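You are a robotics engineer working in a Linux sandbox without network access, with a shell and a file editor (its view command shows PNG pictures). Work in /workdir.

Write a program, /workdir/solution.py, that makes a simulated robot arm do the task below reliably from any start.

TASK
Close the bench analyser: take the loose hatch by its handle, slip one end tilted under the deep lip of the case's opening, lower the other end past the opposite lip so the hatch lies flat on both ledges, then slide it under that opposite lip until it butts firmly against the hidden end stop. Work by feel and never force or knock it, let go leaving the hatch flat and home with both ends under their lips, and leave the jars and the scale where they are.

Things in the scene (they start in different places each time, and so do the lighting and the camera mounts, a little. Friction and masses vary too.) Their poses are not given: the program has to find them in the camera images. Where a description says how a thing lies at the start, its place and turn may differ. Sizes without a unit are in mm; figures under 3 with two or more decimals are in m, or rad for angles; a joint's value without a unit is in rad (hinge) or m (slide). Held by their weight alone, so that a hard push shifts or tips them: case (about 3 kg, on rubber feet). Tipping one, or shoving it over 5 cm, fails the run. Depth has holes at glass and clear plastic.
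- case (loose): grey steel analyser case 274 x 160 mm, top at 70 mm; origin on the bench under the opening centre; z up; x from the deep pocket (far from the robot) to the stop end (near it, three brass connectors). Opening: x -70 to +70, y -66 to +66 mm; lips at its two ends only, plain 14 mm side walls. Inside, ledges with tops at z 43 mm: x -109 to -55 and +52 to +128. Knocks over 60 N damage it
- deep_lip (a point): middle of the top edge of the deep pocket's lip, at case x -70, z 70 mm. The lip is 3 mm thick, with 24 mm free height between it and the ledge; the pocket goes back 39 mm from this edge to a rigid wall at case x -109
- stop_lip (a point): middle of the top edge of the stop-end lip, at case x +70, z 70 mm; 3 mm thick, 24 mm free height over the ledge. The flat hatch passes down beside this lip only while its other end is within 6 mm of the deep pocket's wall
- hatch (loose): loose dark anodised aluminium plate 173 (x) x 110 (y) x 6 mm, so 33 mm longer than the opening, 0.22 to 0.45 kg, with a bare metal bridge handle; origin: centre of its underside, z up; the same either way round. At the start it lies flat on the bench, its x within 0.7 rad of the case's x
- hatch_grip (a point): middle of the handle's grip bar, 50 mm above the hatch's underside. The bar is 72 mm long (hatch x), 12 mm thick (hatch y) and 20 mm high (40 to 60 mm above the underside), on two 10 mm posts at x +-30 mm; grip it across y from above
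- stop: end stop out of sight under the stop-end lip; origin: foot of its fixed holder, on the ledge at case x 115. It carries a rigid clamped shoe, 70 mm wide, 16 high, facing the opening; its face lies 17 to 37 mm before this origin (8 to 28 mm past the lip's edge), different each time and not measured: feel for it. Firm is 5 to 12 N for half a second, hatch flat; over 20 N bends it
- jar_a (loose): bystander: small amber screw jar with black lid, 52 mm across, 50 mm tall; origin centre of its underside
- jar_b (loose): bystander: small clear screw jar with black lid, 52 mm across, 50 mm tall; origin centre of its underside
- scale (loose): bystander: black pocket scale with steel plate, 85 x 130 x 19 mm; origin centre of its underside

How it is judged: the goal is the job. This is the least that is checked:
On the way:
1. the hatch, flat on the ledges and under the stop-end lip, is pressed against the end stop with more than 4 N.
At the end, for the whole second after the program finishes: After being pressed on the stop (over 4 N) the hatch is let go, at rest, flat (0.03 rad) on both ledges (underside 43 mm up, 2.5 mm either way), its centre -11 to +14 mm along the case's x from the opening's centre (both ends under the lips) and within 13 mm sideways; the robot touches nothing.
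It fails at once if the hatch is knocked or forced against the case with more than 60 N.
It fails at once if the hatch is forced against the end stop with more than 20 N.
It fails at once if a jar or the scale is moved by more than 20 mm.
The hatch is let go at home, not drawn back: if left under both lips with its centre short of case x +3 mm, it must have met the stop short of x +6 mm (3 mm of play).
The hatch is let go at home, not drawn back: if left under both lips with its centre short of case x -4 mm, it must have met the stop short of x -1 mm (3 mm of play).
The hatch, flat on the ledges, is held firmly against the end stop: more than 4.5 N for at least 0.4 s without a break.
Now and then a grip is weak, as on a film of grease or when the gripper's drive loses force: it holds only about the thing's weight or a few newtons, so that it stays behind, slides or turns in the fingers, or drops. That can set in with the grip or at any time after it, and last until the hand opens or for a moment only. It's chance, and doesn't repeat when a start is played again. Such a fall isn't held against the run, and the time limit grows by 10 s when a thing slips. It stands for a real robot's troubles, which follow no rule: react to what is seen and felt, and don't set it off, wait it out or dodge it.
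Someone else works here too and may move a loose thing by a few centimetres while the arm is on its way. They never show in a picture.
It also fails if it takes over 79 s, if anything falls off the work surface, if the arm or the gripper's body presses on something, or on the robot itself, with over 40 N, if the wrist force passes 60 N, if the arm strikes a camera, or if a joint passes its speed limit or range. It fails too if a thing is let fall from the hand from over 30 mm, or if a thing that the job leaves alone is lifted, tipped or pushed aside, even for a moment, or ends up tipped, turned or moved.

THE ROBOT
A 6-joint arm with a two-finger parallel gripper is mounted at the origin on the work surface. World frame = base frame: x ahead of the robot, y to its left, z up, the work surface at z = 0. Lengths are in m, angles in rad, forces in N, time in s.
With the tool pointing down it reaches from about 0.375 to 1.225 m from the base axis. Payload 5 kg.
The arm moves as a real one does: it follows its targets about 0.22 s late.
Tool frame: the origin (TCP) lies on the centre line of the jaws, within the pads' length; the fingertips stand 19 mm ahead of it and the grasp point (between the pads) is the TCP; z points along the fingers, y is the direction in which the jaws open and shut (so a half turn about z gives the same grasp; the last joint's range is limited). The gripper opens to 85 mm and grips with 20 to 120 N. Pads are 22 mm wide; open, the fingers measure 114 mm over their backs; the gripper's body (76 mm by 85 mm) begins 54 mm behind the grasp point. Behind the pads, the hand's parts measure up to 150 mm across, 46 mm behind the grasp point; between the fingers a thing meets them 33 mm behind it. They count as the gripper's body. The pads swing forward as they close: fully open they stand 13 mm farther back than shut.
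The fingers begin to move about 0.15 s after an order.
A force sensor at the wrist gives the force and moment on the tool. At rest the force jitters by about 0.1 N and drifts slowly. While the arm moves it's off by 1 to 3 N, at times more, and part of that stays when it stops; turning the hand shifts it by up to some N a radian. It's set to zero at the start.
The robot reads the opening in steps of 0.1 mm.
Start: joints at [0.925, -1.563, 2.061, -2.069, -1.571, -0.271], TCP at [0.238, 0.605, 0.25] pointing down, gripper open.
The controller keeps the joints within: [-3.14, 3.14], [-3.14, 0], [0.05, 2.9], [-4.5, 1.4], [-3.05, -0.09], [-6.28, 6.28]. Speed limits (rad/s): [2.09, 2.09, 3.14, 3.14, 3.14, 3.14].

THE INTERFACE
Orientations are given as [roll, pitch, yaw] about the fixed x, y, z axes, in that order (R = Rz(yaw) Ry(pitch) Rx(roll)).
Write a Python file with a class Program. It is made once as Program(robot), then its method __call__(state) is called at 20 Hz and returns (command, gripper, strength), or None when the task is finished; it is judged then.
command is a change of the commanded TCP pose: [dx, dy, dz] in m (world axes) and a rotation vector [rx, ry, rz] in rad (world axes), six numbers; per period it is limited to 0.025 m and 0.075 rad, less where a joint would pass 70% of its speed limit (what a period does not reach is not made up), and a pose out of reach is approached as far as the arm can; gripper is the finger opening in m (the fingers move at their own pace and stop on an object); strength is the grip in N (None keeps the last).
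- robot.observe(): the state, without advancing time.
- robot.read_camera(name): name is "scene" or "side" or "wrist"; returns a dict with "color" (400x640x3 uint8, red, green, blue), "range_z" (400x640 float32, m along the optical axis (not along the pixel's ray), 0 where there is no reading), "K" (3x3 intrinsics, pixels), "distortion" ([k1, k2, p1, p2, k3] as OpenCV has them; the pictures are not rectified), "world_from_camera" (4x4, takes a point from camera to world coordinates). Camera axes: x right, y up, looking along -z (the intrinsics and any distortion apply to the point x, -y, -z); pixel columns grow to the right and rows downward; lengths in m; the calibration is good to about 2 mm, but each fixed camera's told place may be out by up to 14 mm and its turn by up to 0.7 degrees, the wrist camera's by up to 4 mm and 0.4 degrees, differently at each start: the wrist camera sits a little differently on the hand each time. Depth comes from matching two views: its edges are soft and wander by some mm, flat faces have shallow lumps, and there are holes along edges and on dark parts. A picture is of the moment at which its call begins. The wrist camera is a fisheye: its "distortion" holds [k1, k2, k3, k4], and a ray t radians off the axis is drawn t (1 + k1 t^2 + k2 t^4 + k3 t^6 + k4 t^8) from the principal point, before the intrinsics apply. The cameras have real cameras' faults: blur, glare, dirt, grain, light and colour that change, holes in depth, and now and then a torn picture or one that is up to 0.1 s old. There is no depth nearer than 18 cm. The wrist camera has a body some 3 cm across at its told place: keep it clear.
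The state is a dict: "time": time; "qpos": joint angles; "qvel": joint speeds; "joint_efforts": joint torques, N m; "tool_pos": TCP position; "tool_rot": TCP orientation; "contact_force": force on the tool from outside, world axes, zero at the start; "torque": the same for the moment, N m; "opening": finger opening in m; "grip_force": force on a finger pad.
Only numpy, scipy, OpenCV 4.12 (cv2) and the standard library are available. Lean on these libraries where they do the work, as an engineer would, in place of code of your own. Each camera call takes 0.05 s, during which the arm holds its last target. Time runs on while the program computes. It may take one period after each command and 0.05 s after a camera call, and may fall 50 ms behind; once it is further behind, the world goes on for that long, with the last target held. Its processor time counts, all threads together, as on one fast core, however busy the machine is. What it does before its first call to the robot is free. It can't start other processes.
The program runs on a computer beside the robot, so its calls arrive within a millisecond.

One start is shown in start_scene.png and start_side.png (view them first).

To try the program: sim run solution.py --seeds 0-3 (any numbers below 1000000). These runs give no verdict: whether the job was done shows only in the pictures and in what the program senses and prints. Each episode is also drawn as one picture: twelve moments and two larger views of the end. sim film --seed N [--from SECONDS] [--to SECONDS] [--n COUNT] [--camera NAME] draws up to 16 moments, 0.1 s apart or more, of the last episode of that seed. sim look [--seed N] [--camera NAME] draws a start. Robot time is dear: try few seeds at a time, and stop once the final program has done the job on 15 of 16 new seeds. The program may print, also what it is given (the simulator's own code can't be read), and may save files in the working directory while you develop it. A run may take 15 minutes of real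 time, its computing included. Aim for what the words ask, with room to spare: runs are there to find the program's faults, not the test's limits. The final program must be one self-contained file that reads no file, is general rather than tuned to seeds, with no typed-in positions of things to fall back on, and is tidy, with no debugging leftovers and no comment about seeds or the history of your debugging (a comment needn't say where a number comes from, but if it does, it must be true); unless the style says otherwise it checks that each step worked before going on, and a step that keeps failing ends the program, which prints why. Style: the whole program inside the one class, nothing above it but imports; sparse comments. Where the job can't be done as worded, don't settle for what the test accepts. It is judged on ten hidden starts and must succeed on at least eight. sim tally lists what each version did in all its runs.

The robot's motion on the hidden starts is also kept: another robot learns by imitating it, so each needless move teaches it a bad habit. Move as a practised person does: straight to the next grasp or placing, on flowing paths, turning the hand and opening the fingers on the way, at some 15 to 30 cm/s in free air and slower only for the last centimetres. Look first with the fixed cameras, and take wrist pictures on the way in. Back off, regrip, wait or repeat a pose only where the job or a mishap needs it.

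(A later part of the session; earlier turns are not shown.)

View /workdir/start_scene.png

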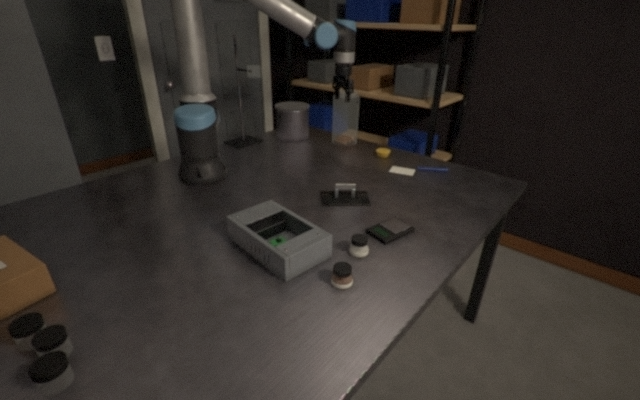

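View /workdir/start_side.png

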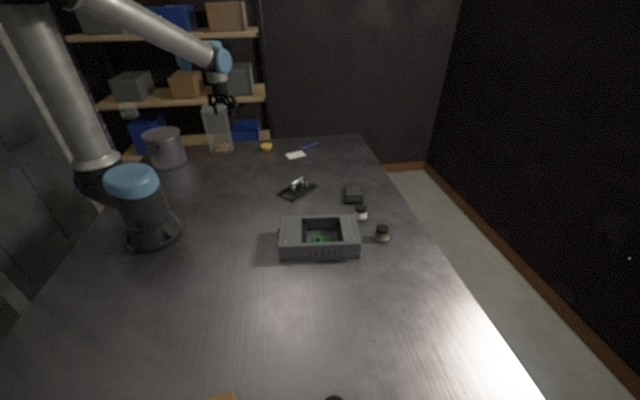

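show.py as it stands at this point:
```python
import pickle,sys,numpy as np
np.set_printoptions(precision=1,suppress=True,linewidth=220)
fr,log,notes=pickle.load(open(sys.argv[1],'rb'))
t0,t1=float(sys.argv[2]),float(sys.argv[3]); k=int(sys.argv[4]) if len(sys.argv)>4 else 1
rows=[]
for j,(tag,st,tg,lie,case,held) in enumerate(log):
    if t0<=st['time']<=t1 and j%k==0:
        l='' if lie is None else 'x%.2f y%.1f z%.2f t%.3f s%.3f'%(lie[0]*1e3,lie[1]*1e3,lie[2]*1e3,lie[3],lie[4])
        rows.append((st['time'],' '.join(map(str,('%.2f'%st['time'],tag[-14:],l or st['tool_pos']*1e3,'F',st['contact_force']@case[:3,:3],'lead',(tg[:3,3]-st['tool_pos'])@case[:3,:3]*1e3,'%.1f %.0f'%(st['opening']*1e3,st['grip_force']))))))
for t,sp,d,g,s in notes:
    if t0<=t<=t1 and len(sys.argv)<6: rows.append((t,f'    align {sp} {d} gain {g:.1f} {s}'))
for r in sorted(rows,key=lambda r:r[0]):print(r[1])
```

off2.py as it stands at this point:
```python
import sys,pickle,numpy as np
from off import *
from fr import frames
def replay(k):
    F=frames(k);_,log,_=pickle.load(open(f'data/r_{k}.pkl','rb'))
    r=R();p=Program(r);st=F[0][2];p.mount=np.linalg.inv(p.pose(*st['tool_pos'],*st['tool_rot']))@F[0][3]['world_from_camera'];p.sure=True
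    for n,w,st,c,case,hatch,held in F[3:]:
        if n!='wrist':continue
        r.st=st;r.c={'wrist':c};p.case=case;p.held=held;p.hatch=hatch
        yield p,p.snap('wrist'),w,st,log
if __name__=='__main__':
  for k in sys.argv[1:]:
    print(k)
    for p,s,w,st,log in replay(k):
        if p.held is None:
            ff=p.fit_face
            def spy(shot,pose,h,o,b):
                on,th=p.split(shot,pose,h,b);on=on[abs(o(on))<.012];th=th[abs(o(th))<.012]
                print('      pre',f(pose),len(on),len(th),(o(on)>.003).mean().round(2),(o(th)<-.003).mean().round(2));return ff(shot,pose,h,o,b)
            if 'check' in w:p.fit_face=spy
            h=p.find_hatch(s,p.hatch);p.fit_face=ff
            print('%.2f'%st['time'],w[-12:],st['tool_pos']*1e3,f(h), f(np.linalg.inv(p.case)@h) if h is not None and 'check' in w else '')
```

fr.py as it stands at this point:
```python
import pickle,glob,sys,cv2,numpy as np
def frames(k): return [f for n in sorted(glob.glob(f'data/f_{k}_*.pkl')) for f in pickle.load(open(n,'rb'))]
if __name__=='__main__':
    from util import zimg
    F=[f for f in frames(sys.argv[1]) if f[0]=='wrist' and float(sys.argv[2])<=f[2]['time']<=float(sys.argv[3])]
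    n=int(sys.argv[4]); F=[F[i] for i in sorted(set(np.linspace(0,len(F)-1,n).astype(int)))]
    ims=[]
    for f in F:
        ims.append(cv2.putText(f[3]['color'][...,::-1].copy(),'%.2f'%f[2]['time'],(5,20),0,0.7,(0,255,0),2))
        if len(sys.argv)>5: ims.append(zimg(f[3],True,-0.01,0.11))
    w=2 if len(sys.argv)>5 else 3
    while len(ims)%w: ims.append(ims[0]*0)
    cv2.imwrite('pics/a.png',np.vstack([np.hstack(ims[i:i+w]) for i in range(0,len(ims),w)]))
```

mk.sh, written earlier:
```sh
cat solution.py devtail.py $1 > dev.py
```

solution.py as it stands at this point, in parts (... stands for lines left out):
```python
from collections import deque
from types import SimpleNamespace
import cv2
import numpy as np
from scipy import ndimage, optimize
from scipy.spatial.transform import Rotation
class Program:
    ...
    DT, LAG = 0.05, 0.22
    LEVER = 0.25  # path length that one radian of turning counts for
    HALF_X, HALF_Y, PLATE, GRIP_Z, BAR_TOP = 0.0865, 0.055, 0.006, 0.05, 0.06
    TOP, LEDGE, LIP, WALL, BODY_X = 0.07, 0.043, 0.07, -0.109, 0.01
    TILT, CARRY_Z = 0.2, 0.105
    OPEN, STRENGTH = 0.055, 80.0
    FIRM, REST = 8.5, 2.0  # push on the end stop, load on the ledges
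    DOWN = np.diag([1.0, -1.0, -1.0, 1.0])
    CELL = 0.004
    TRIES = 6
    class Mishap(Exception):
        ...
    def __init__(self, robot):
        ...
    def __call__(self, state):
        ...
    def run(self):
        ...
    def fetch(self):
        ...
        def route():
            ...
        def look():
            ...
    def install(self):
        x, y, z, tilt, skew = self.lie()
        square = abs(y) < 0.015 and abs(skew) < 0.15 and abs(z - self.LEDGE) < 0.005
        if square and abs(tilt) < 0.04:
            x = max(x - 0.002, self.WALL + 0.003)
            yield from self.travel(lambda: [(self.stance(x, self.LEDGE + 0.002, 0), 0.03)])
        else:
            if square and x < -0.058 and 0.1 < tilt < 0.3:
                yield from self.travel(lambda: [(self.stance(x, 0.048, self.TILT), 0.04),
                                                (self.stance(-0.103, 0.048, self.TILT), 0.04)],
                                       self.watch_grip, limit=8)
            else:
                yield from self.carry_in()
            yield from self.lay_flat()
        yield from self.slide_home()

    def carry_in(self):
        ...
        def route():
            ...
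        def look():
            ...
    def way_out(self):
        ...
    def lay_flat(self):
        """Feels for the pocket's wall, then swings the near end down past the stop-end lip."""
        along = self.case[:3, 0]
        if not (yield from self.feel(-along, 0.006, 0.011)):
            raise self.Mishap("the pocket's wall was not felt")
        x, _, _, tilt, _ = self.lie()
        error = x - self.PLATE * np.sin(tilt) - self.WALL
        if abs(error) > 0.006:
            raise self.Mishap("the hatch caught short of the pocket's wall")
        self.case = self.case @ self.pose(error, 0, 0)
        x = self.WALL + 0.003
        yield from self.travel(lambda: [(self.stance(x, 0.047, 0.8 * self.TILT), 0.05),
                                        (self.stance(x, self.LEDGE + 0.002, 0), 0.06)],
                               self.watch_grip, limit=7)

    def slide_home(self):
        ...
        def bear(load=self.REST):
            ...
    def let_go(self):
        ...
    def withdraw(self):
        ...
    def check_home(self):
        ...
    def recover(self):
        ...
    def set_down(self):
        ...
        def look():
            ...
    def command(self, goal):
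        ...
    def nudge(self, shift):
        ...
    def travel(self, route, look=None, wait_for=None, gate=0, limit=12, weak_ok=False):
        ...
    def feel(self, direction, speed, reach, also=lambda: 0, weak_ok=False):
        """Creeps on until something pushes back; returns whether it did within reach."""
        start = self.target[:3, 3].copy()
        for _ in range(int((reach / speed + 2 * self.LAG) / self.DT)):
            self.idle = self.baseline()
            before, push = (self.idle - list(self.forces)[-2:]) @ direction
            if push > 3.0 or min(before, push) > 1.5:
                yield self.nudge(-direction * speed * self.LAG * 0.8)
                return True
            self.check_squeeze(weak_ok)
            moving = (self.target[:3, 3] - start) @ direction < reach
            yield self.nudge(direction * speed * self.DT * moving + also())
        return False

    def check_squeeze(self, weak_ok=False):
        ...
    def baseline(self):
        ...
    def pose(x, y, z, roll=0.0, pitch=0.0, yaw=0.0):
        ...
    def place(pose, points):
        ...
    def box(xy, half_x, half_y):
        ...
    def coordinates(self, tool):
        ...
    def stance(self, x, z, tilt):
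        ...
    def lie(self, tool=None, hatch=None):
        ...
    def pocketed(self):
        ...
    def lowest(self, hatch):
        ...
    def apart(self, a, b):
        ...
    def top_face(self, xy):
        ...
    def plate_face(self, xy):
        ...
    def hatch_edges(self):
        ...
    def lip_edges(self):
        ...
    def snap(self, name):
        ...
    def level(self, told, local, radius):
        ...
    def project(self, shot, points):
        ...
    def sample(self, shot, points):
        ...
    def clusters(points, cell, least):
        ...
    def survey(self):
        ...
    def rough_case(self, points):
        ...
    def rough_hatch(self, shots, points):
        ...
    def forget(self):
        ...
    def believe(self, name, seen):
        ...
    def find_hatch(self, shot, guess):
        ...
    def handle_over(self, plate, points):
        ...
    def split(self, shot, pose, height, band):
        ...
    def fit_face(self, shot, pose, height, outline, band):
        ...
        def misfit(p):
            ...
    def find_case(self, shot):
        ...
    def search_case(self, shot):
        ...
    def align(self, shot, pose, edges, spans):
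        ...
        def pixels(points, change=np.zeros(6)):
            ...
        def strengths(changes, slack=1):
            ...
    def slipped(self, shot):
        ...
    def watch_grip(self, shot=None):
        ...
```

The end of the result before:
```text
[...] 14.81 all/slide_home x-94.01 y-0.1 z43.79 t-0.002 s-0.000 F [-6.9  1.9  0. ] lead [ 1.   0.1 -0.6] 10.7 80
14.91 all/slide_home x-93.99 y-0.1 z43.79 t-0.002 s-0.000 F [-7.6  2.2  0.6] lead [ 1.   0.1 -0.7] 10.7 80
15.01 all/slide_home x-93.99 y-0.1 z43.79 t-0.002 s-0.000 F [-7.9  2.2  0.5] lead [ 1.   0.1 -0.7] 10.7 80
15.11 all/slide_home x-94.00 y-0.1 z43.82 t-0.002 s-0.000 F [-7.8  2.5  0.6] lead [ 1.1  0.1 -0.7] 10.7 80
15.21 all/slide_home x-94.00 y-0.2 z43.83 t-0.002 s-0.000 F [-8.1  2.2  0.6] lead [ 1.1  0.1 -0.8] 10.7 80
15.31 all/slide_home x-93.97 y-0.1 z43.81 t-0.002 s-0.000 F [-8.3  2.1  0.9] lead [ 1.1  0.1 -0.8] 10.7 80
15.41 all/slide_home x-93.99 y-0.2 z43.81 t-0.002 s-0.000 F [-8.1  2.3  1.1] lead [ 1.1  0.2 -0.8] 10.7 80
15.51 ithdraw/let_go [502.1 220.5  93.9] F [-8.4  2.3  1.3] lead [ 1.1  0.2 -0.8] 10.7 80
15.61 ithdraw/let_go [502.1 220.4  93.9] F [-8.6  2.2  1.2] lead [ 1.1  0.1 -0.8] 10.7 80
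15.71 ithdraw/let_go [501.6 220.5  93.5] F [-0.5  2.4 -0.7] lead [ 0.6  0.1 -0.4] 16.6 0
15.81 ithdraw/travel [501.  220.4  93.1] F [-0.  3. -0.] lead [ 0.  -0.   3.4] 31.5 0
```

```bash
cd /workdir; rm -f data/f_* data/r_*; python3 - <<'E'
s=open('solution.py').read()
def rep(a,b):
    global s
    assert s.count(a)==1,(a,s.count(a)); s=s.replace(a,b)
rep("self.feel(-along, 0.006, 0.011)","self.feel(-along, 0.005, 0.011)")
rep('''        x, _, _, tilt, _ = self.lie()
        error =''','''        self.unloaded = self.idle
        yield self.nudge(along * 0.001)
        x, _, _, tilt, _ = self.lie()
        error =''')
rep("self.watch_grip, limit=7)","self.watch_grip, limit=9)")
rep("self.watch_grip, limit=8)","self.watch_grip, limit=9)")
rep("speed * self.LAG * 0.8","speed * self.LAG * 0.7")
open('solution.py','w').write(s)
E
cat > fault.py <<'E'

PLAN = eval(open('/workdir/plan.txt').read())
def FAULT(s, st):
    if not hasattr(s,'fault'):
        for i,f in enumerate(PLAN):
            try: os.mkdir(f'/workdir/locks/{i}'); s.fault=f; break
            except FileExistsError: pass
        s.t0=None; s.done=False; print('FAULT',s.fault)
    if s.t0 is not None and not s.done and s.fault[3] and st['opening']>0.006: st['grip_force']=80.
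def AFTER(s, st, o):
    cond,gap,dur,hide=s.fault
    if s.t0 is None and s.held is not None:
        x,y,z,tilt,_=s.lie(); tag=s.last
        if eval(cond): s.t0=st['time']; print('  fault at',round(s.t0,2),np.round([x,y,z,tilt],3))
    if s.t0 is not None and not s.done:
        if o[1]>0.02 or st['time']-s.t0>dur: s.done=True
        else: return o[0],gap,o[2]
    return o
E
cat > plan.txt <<'E'
[("z>0.09 and abs(y)<0.22",0.016,0.4,0),("z<0.075 and tilt>0.15",0.016,0.4,0),("'slide_home/feel' in tag and x>-0.103",0.0119,99,1),("z>0.09",0.01185,99,1)]
E
rm -rf locks; mkdir locks; sh mk.sh fault.py; sim run dev.py --seeds 8-11
```

```text
seed 8: ran (18.19 s, 0.09 s of it while the program computed)
  peaks (forces smoothed over 0.04 s; joint_speed as a share of its limit): {'wrist_N': 8.42, 'joint_speed': 0.24}; upsets: ['hatch was moved 16 mm at 2.1 s']
  printed:
    FAULT ('z>0.09', 0.01185, 99, 1)
      [1.20] hatch jumped
      [2.45] hatch jumped
      fault at 5.3 [-0.236 -0.415  0.098  0.   ]
      [5.45] case jumped
    The hatch is home.
    0.0:fetch/travel 3.8:fetch 4.2:carry_in/travel 8.9:lay_flat/feel 10.2:lay_flat 10.2:lay_flat/travel 11.5:slide_home/feel 12.3:slide_home 12.8:slide_home/feel 14.8:slide_home 15.6:withdraw/let_go 15.8:withdraw/travel 16.8:
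    log 0.562_-0.222 home centre -0.6
seed 9: ran (20.67 s, 0.07 s of it while the program computed)
  peaks (forces smoothed over 0.04 s; joint_speed as a share of its limit): {'wrist_N': 8.85, 'joint_speed': 0.4}; upsets: ['hatch was moved 22 mm at 3.5 s']
  printed:
    FAULT ("'slide_home/feel' in tag and x>-0.103", 0.0119, 99, 1)
      [4.12] hatch jumped
      [8.27] case jumped
      fault at 14.92 [-0.102 -0.     0.043 -0.   ]
    The hatch is home.
    0.0:fetch/travel 5.8:fetch 6.3:carry_in/travel 11.0:lay_flat/feel 12.3:lay_flat 12.4:lay_flat/travel 13.7:slide_home/feel 14.5:slide_home 14.9:slide_home/feel 16.8:slide_home 18.1:withdraw/let_go 18.4:withdraw/travel 19.3:
    log 0.535_0.250 home centre -2.1
seed 10: ran (24.76 s, 0.11 s of it while the program computed)
  peaks (forces smoothed over 0.04 s; joint_speed as a share of its limit): {'wrist_N': 18.38, 'joint_speed': 0.39}
  printed:
    FAULT ('z<0.075 and tilt>0.15', 0.016, 0.4, 0)
      [1.31] hatch jumped
      fault at 7.21 [-0.06  -0.001  0.072  0.184]
    7.6 s: the grip has gone weak
    The hatch is home.
    0.0:fetch/travel 3.6:fetch 4.2:carry_in/travel 7.6:recover 7.7:recover/set_down/travel 8.9:recover/set_down/feel 10.4:recover/let_go 10.6:fetch/travel 12.5:fetch 13.1:carry_in/travel 15.9:lay_flat/feel 17.0:lay_flat 17.1:lay_flat/travel 18.4:slide_home/feel 19.2:slide_home 19.6:slide_home/feel 21.0:slide_home 22.2:withdraw/let_go 22.5:withdraw/travel 23.4:
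    log 0.565_-0.234 home centre -5.7
seed 11: ran (24.58 s, 0.08 s of it while the program computed)
  peaks (forces smoothed over 0.04 s; joint_speed as a share of its limit): {'wrist_N': 9.3, 'joint_speed': 0.44}
  printed:
    FAULT ('z>0.09 and abs(y)<0.22', 0.016, 0.4, 0)
      [1.03] hatch jumped
      fault at 6.83 [ 0.074 -0.212  0.105  0.   ]
      [6.93] case jumped
    7.1 s: the grip has gone weak
    While setting the hatch down: the hatch has left the fingers
      [8.53] hatch jumped
    The hatch is home.
    0.0:fetch/travel 4.7:fetch 5.2:carry_in/travel 7.1:recover 7.3:recover/set_down/travel 7.6:recover/let_go 7.9:fetch/travel 10.4:fetch 10.9:carry_in/travel 14.5:lay_flat/feel 15.8:lay_flat 15.9:lay_flat/travel 17.2:slide_home/feel 17.9:slide_home 18.3:slide_home/feel 20.7:slide_home 22.0:withdraw/let_go 22.3:withdraw/travel 23.2:
    log 0.569_-0.288 home centre 1.6
seed 8 drawn, picture: /workdir/pics/film_21_8.png
seed 9 drawn, picture: /workdir/pics/film_21_9.png
seed 10 drawn, picture: /workdir/pics/film_21_10.png
seed 11 drawn, picture: /workdir/pics/film_21_11.png
4 run
```

```bash
cd /workdir; python3 show.py data/r_0.535_0.250.pkl 2.8 6.3 3 x; python3 show.py data/r_0.535_0.250.pkl 16.5 18 3 x; python3 show.py data/r_0.565_-0.234.pkl 7.1 11 2; python3 off2.py 0.535_0.250 | head -20; python3 fr.py 0.565_-0.234 7.2 13.2 12
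```

View /workdir/pics/a.png

```text
2.87 fetch/travel [472.9  34.  183.1] F [-0.6  1.6  1. ] lead [-16.9  71.4  -8.2] 55.0 0
3.02 fetch/travel [487.2  -1.2 179. ] F [ 0.6 -0.1 -0. ] lead [-19.3  80.2  -9.2] 55.0 0
3.22 fetch/travel [507.2 -50.5 173.2] F [ 0.8 -0.1 -0.1] lead [-18.   74.5  -8.6] 55.0 0
3.42 fetch/travel [ 528.  -101.3  167.4] F [ 0.5 -0.3 -0.1] lead [-17.6  73.3  -8.6] 55.0 0
3.62 fetch/travel [ 548.9 -152.2  161.5] F [0.3 2.3 0.2] lead [-16.4  68.8  -8.2] 55.0 0
3.82 fetch/travel [ 567.2 -197.6  156.1] F [ 0.1  0.4 -0.1] lead [-11.9  49.8  -6. ] 55.0 0
4.07 fetch/travel [ 582.6 -236.4  151.4] F [ 0.   1.  -0.7] lead [-2.3 10.  -1.4] 55.0 0
4.27 fetch/travel [ 585.7 -244.5  150.2] F [ 0.   0.6 -0.3] lead [ 2.3  3.1 -0.2] 55.0 0
4.52 fetch/travel [ 584.6 -247.2  150. ] F [ 0.2 -0.2  0.1] lead [ 5.6  3.5 -0. ] 55.0 0
4.67 fetch/travel [ 582.3 -249.2  150. ] F [ 0.1 -0.4 -0.3] lead [ 6.5  4.  -9.3] 55.0 0
4.87 fetch/travel [ 578.5 -252.5  146.7] F [-0.5 -0.8  0.6] lead [  3.    1.6 -22.9] 55.0 0
5.07 fetch/travel [ 576.4 -254.2  131.2] F [-0.3 -1.   1. ] lead [  0.5   0.3 -37.5] 55.0 0
5.27 fetch/travel [ 576.3 -254.7  103.9] F [-0.5  0.7 -1.5] lead [  0.1  -0.1 -34.7] 55.0 0
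5.42 fetch/travel [ 576.3 -254.8   84.6] F [-1.3 -0.7 -0.2] lead [  0.   -0.2 -27.4] 55.0 0
5.57 fetch/travel [ 576.2 -254.6   67.6] F [-0.2 -0.2  0. ] lead [ -0.1  -0.1 -15.9] 55.0 0
5.72 fetch/travel [ 576.2 -254.5   57.2] F [-0.5  0.8 -0.6] lead [-0.1 -0.  -7.2] 55.0 0
5.87 fetch [ 576.2 -254.4   52.1] F [-0.4 -0.9 -0.3] lead [-0.   0.  -2.1] 55.0 0
6.02 fetch [ 576.3 -254.5   50.5] F [-0.4 -1.  -0.1] lead [-0.   0.  -0.5] 41.8 0
6.17 fetch [ 576.3 -254.5   50.1] F [-0.3 -0.8 -0.2] lead [ 0.   0.  -0.1] 19.2 0
16.52 lide_home/feel x-89.97 y-0.0 z43.14 t0.000 s-0.000 F [ 1.8  1.7 -0.9] lead [1.9 0.  0. ] 12.0 80
16.67 lide_home/feel x-88.97 y-0.0 z43.18 t-0.000 s-0.000 F [-1.1  1.2 -1.7] lead [ 1.9  0.  -0. ] 12.0 80
16.82 all/slide_home x-88.65 y-0.0 z43.73 t-0.001 s0.000 F [-4.2  0.6  0.1] lead [ 0.5  0.  -0.5] 12.0 80
16.97 all/slide_home x-88.65 y-0.0 z43.71 t-0.001 s0.000 F [-3.3  0.6 -0.5] lead [ 0.7  0.  -0.5] 12.0 80
17.12 all/slide_home x-88.70 y-0.1 z43.70 t-0.001 s-0.000 F [-3.4  0.4 -0.2] lead [ 0.9  0.1 -0.5] 12.0 80
17.27 all/slide_home x-88.69 y-0.1 z43.73 t-0.002 s-0.000 F [-3.9  0.6  0.1] lead [ 1.   0.1 -0.6] 12.0 80
17.42 all/slide_home x-88.64 y-0.1 z43.77 t-0.002 s-0.000 F [-4.8  0.9  0.4] lead [ 1.   0.  -0.6] 12.0 80
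17.57 all/slide_home x-88.59 y-0.0 z43.78 t-0.002 s-0.000 F [-5.3  0.7  0.6] lead [ 1.   0.  -0.6] 12.0 80
17.72 all/slide_home x-88.59 y-0.0 z43.83 t-0.002 s-0.000 F [-5.3  0.4  0.8] lead [ 1.1  0.  -0.7] 12.0 80
17.87 all/slide_home x-88.58 y-0.1 z43.85 t-0.002 s-0.000 F [-5.7  0.4  1. ] lead [ 1.1  0.  -0.7] 12.0 80
    align (0, 2, 4) [ 0.   0.  -1.3 -0.  -0.3 -0. ] gain 0.1 [0.9 0.9 0.9 0.7 0.4 0.8 0.4 0.7 0.6 0.6 0.7 0.8 0.8 0.6 0.8]
    align (0, 1, 5) [ 0. -0.  0.  0.  0. -0.] gain 0.0 [0.9 0.9 0.9 0.9 0.9 0.9 0.4 0.5 0.3 0.3]
7.21 arry_in/travel x-60.16 y-0.8 z72.33 t0.184 s-0.001 F [-2.1 -1.  -3.4] lead [ -1.8   0.6 -13.2] 10.7 79
7.31 arry_in/travel x-60.11 y-0.6 z67.08 t0.194 s-0.001 F [-1.9 -1.4 -2.2] lead [ -3.4   0.5 -12.1] 10.7 79
    align (0, 2, 4) [-0.   0.  -1.3  0.   0.3 -0. ] gain 0.1 [0.9 0.9 0.9 0.7 0.5 0.8 0.5 0.9 0.6 0.9 0.7 0.8 0.8 0.6 0.8]
    align (0, 1, 5) [ 0. -0.  0.  0.  0. -0.] gain 0.0 [0.9 0.9 0.9 1.  0.9 0.9 0.1 0.5 0.1 0.5]
7.46 arry_in/travel x-61.27 y-0.3 z59.44 t0.199 s-0.001 F [-1.3 -2.3 -0.4] lead [-7.5  0.3 -7.3] 16.0 0
7.56 recover x-63.05 y-0.2 z56.09 t0.200 s-0.000 F [-0.8 -1.5  0.3] lead [0. 0. 0.] 16.0 0
7.66 recover x-66.17 y-0.1 z53.87 t0.200 s-0.000 F [-2.7 -1.3 -0.7] lead [0. 0. 0.] 16.0 0
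    align (0, 2, 4) [  3.6  -0.  -11.7  -0.   -0.   -0. ] gain 4.8 [0.7 0.9 0.8 0.6 0.8 0.6 0.9 0.9 0.8 0.9 0.8 0.8]
    align (0, 2, 4) [ 0.  0.  0. -0. -0. -0.] gain 0.0 [0.7 0.9 0.8 0.5 0.9 0.6 0.9 0.9 0.9 0.9 0.8 0.7]
7.81 et_down/travel x-59.91 y-0.1 z43.45 t0.200 s-0.000 F [-1.3 -2.   0.1] lead [-0.4 -0.   5.3] 16.0 0
7.91 et_down/travel x-60.06 y-0.1 z44.00 t0.200 s-0.000 F [-1.3 -1.4 -3. ] lead [-0.3  0.1 18.8] 10.0 79
    align (0, 2, 4) [-0.9 -0.  -1.3 -0.   0.3 -0. ] gain 1.2 [0.8 0.9 0.9 0.7 0.7 0.8 0.6 0.8 0.7 0.9 0.8 0.8 0.8 0.5 0.8]
8.06 et_down/travel x-60.03 y-0.2 z48.84 t0.200 s-0.000 F [-1.  -1.4 -3.9] lead [-0.5  0.1 25.4] 10.0 79
8.16 et_down/travel x-60.01 y-0.2 z56.57 t0.201 s-0.000 F [-0.6 -3.2 -3.3] lead [-2.6  0.2 27. ] 10.0 79
    align (0, 2, 4) [-0.9  0.  -1.3  0.   0.3  0. ] gain 0.8 [0.9 0.9 0.9 0.7 0.5 0.8 0.6 0.9 0.6 0.9 0.8 0.8 0.8 0.5 0.8]
8.31 et_down/travel x-61.36 y-0.0 z71.42 t0.193 s-0.000 F [-1.3 -1.5 -0.9] lead [-4.3 -0.  12.8] 10.0 80
8.41 et_down/travel x-64.04 y-0.0 z79.62 t0.174 s-0.000 F [-0.1 -1.8 -1.8] lead [-7.4  0.  -0.7] 10.0 79
    align (0, 2, 4) [-1.3  0.   1.9 -0.  -0.  -0. ] gain 1.9 [0.9 1.  0.9 0.5 0.6 0.7 0.5 0.8 0.7 0.7 0.8 0.8 0.8 0.4 0.8]
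8.56 et_down/travel x-70.52 y-0.0 z86.62 t0.125 s-0.000 F [-0.9 -1.6 -2.1] lead [-6.4  0.  -8.6] 10.0 79
8.66 et_down/travel x-76.10 y0.0 z87.37 t0.084 s-0.000 F [-1.  -1.3 -1.4] lead [ -4.9   0.  -10.6] 10.0 79
    align (0, 2, 4) [ 0.  -0.  -2.6 -0.   0.3 -0. ] gain 0.9 [0.7 0.7 0.6 0.7 0.4 0.8 0.4 0.8 0.5 0.7 0.6 0.8 0.8 0.7 0.8]
8.81 et_down/travel x-82.18 y-0.1 z85.83 t0.034 s-0.000 F [-1.  -1.5 -3.8] lead [-2.2  0.1 -6.6] 10.0 79
8.91 /set_down/feel x-84.51 y-0.1 z84.37 t0.015 s-0.000 F [-0.1 -1.8 -3.2] lead [-1.   0.1 -4.6] 10.0 79
9.01 /set_down/feel x-85.50 y-0.1 z82.75 t0.006 s-0.000 F [-1.1 -2.2 -2.5] lead [-0.6  0.1 -3.3] 10.0 79
9.11 /set_down/feel x-85.96 y-0.1 z81.51 t0.003 s-0.000 F [-1.8 -1.8 -2.5] lead [-0.4  0.1 -2.7] 10.0 79
9.21 /set_down/feel x-86.18 y-0.1 z80.45 t0.001 s-0.000 F [-1.4 -1.7 -2.8] lead [-0.2  0.1 -2.6] 10.0 79
9.31 /set_down/feel x-86.28 y-0.1 z79.45 t0.001 s-0.000 F [-1.4 -1.6 -3.1] lead [-0.2  0.1 -2.5] 10.0 79
9.41 /set_down/feel x-86.30 y-0.1 z78.43 t0.001 s0.000 F [-1.3 -1.4 -2.7] lead [-0.2  0.1 -2.5] 10.0 79
9.51 /set_down/feel x-86.28 y-0.1 z77.40 t0.000 s-0.000 F [-1.6 -1.5 -2.8] lead [-0.2  0.1 -2.4] 10.0 79
9.61 /set_down/feel x-86.31 y-0.1 z76.41 t0.000 s-0.000 F [-1.5 -2.  -2.9] lead [-0.2  0.1 -2.4] 10.0 79
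9.71 /set_down/feel x-86.33 y-0.1 z75.44 t0.000 s-0.000 F [-1.4 -1.7 -2.8] lead [-0.2  0.1 -2.5] 10.0 79
9.81 /set_down/feel x-86.31 y-0.1 z74.41 t0.000 s0.000 F [-1.2 -1.7 -2.5] lead [-0.2  0.1 -2.4] 10.0 79
9.91 /set_down/feel x-86.34 y-0.1 z73.43 t0.000 s-0.000 F [-1.9 -1.5 -2.7] lead [-0.1  0.1 -2.5] 10.0 79
10.01 /set_down/feel x-86.30 y-0.1 z72.42 t0.000 s0.000 F [-1.  -1.9 -2.7] lead [-0.2  0.1 -2.4] 10.0 79
10.11 /set_down/feel x-86.31 y-0.1 z71.42 t0.000 s-0.000 F [-1.1 -1.4 -2.7] lead [-0.2  0.1 -2.4] 10.0 79
10.21 /set_down/feel x-86.31 y-0.1 z70.44 t0.000 s-0.000 F [-1.4 -1.9 -2.7] lead [-0.2  0.1 -2.5] 10.0 79
10.31 /set_down/feel x-86.52 y0.0 z69.70 t-0.000 s-0.000 F [ 1.1 -3.   9.3] lead [ 0.  -0.  -0.6] 10.0 81
10.41 recover/let_go [ 563.6 -243.7  131.5] F [ 2.5 -4.3 19.4] lead [ 0.6 -0.3 -0.5] 10.0 83
10.51 recover/let_go [ 563.7 -243.7  131.6] F [-0.2 -2.7 11.8] lead [ 0.7 -0.4 -0.6] 10.0 82
10.61 fetch/travel [ 563.1 -243.3  131. ] F [-1.5 -1.8 -0.1] lead [ 0.1 -0.1  1.7] 23.3 0
10.71 fetch/travel [ 563.1 -243.2  131. ] F [-1.5 -1.6 -0.2] lead [ 0.4 -0.3 10.1] 38.3 0
10.81 fetch/travel [ 562.9 -243.1  132.5] F [-1.8 -1.6  0.1] lead [ 0.8 -0.6 23.8] 53.1 0
10.91 fetch/travel [ 562.7 -242.9  138.1] F [-1.3 -2.4 -1.3] lead [ 1.4 -1.  39.3] 55.0 0
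0.535_0.250
2.52 /travel/look [438.3 118.4 193. ] None 
2.77 /travel/look [462.   60.2 186.2] None 
3.02 /travel/look [487.2  -1.2 179. ] None 
3.27 /travel/look [512.5 -63.3 171.8] None 
3.52 /travel/look [ 537.8 -125.4  164.5] None 
3.67 /travel/look [ 553.4 -163.4  160.1] None 
3.82 /travel/look [ 567.2 -197.6  156.1] None 
3.97 /travel/look [ 578.2 -225.2  152.7] None 
4.12 /travel/look [ 583.9 -239.9  150.9] [ 575.6 -254.8    0.     0.     0.   -94.7] 
4.27 /travel/look [ 585.7 -244.5  150.2] [ 575.5 -254.5    0.     0.     0.   -94.5] 
4.42 /travel/look [ 585.6 -246.1  150.1] [ 575.7 -254.5    0.     0.     0.   -94.7] 
4.67 /travel/look [ 582.3 -249.2  150. ] [ 576.1 -254.5    0.     0.     0.   -94.7] 
4.92 /travel/look [ 577.8 -253.1  143.8] [ 576.2 -254.7    0.     0.     0.   -94.7] 
5.17 /travel/look [ 576.4 -254.6  118.5] [ 576.3 -254.5    0.     0.     0.   -94.6] 
6.32 __/run/fetch [ 576.5 -254.6   50.2] None 
      pre [ 546.6  247.    43.     0.     0.  -173.3] 863 606 0.08 0.0
19.32 n/check_home [543.9 247.5 182.1] [ 546.6  247.4   43.     0.     0.  -172.6] [-3.7 -1.1 43.   0.   0.  -0. ]
```

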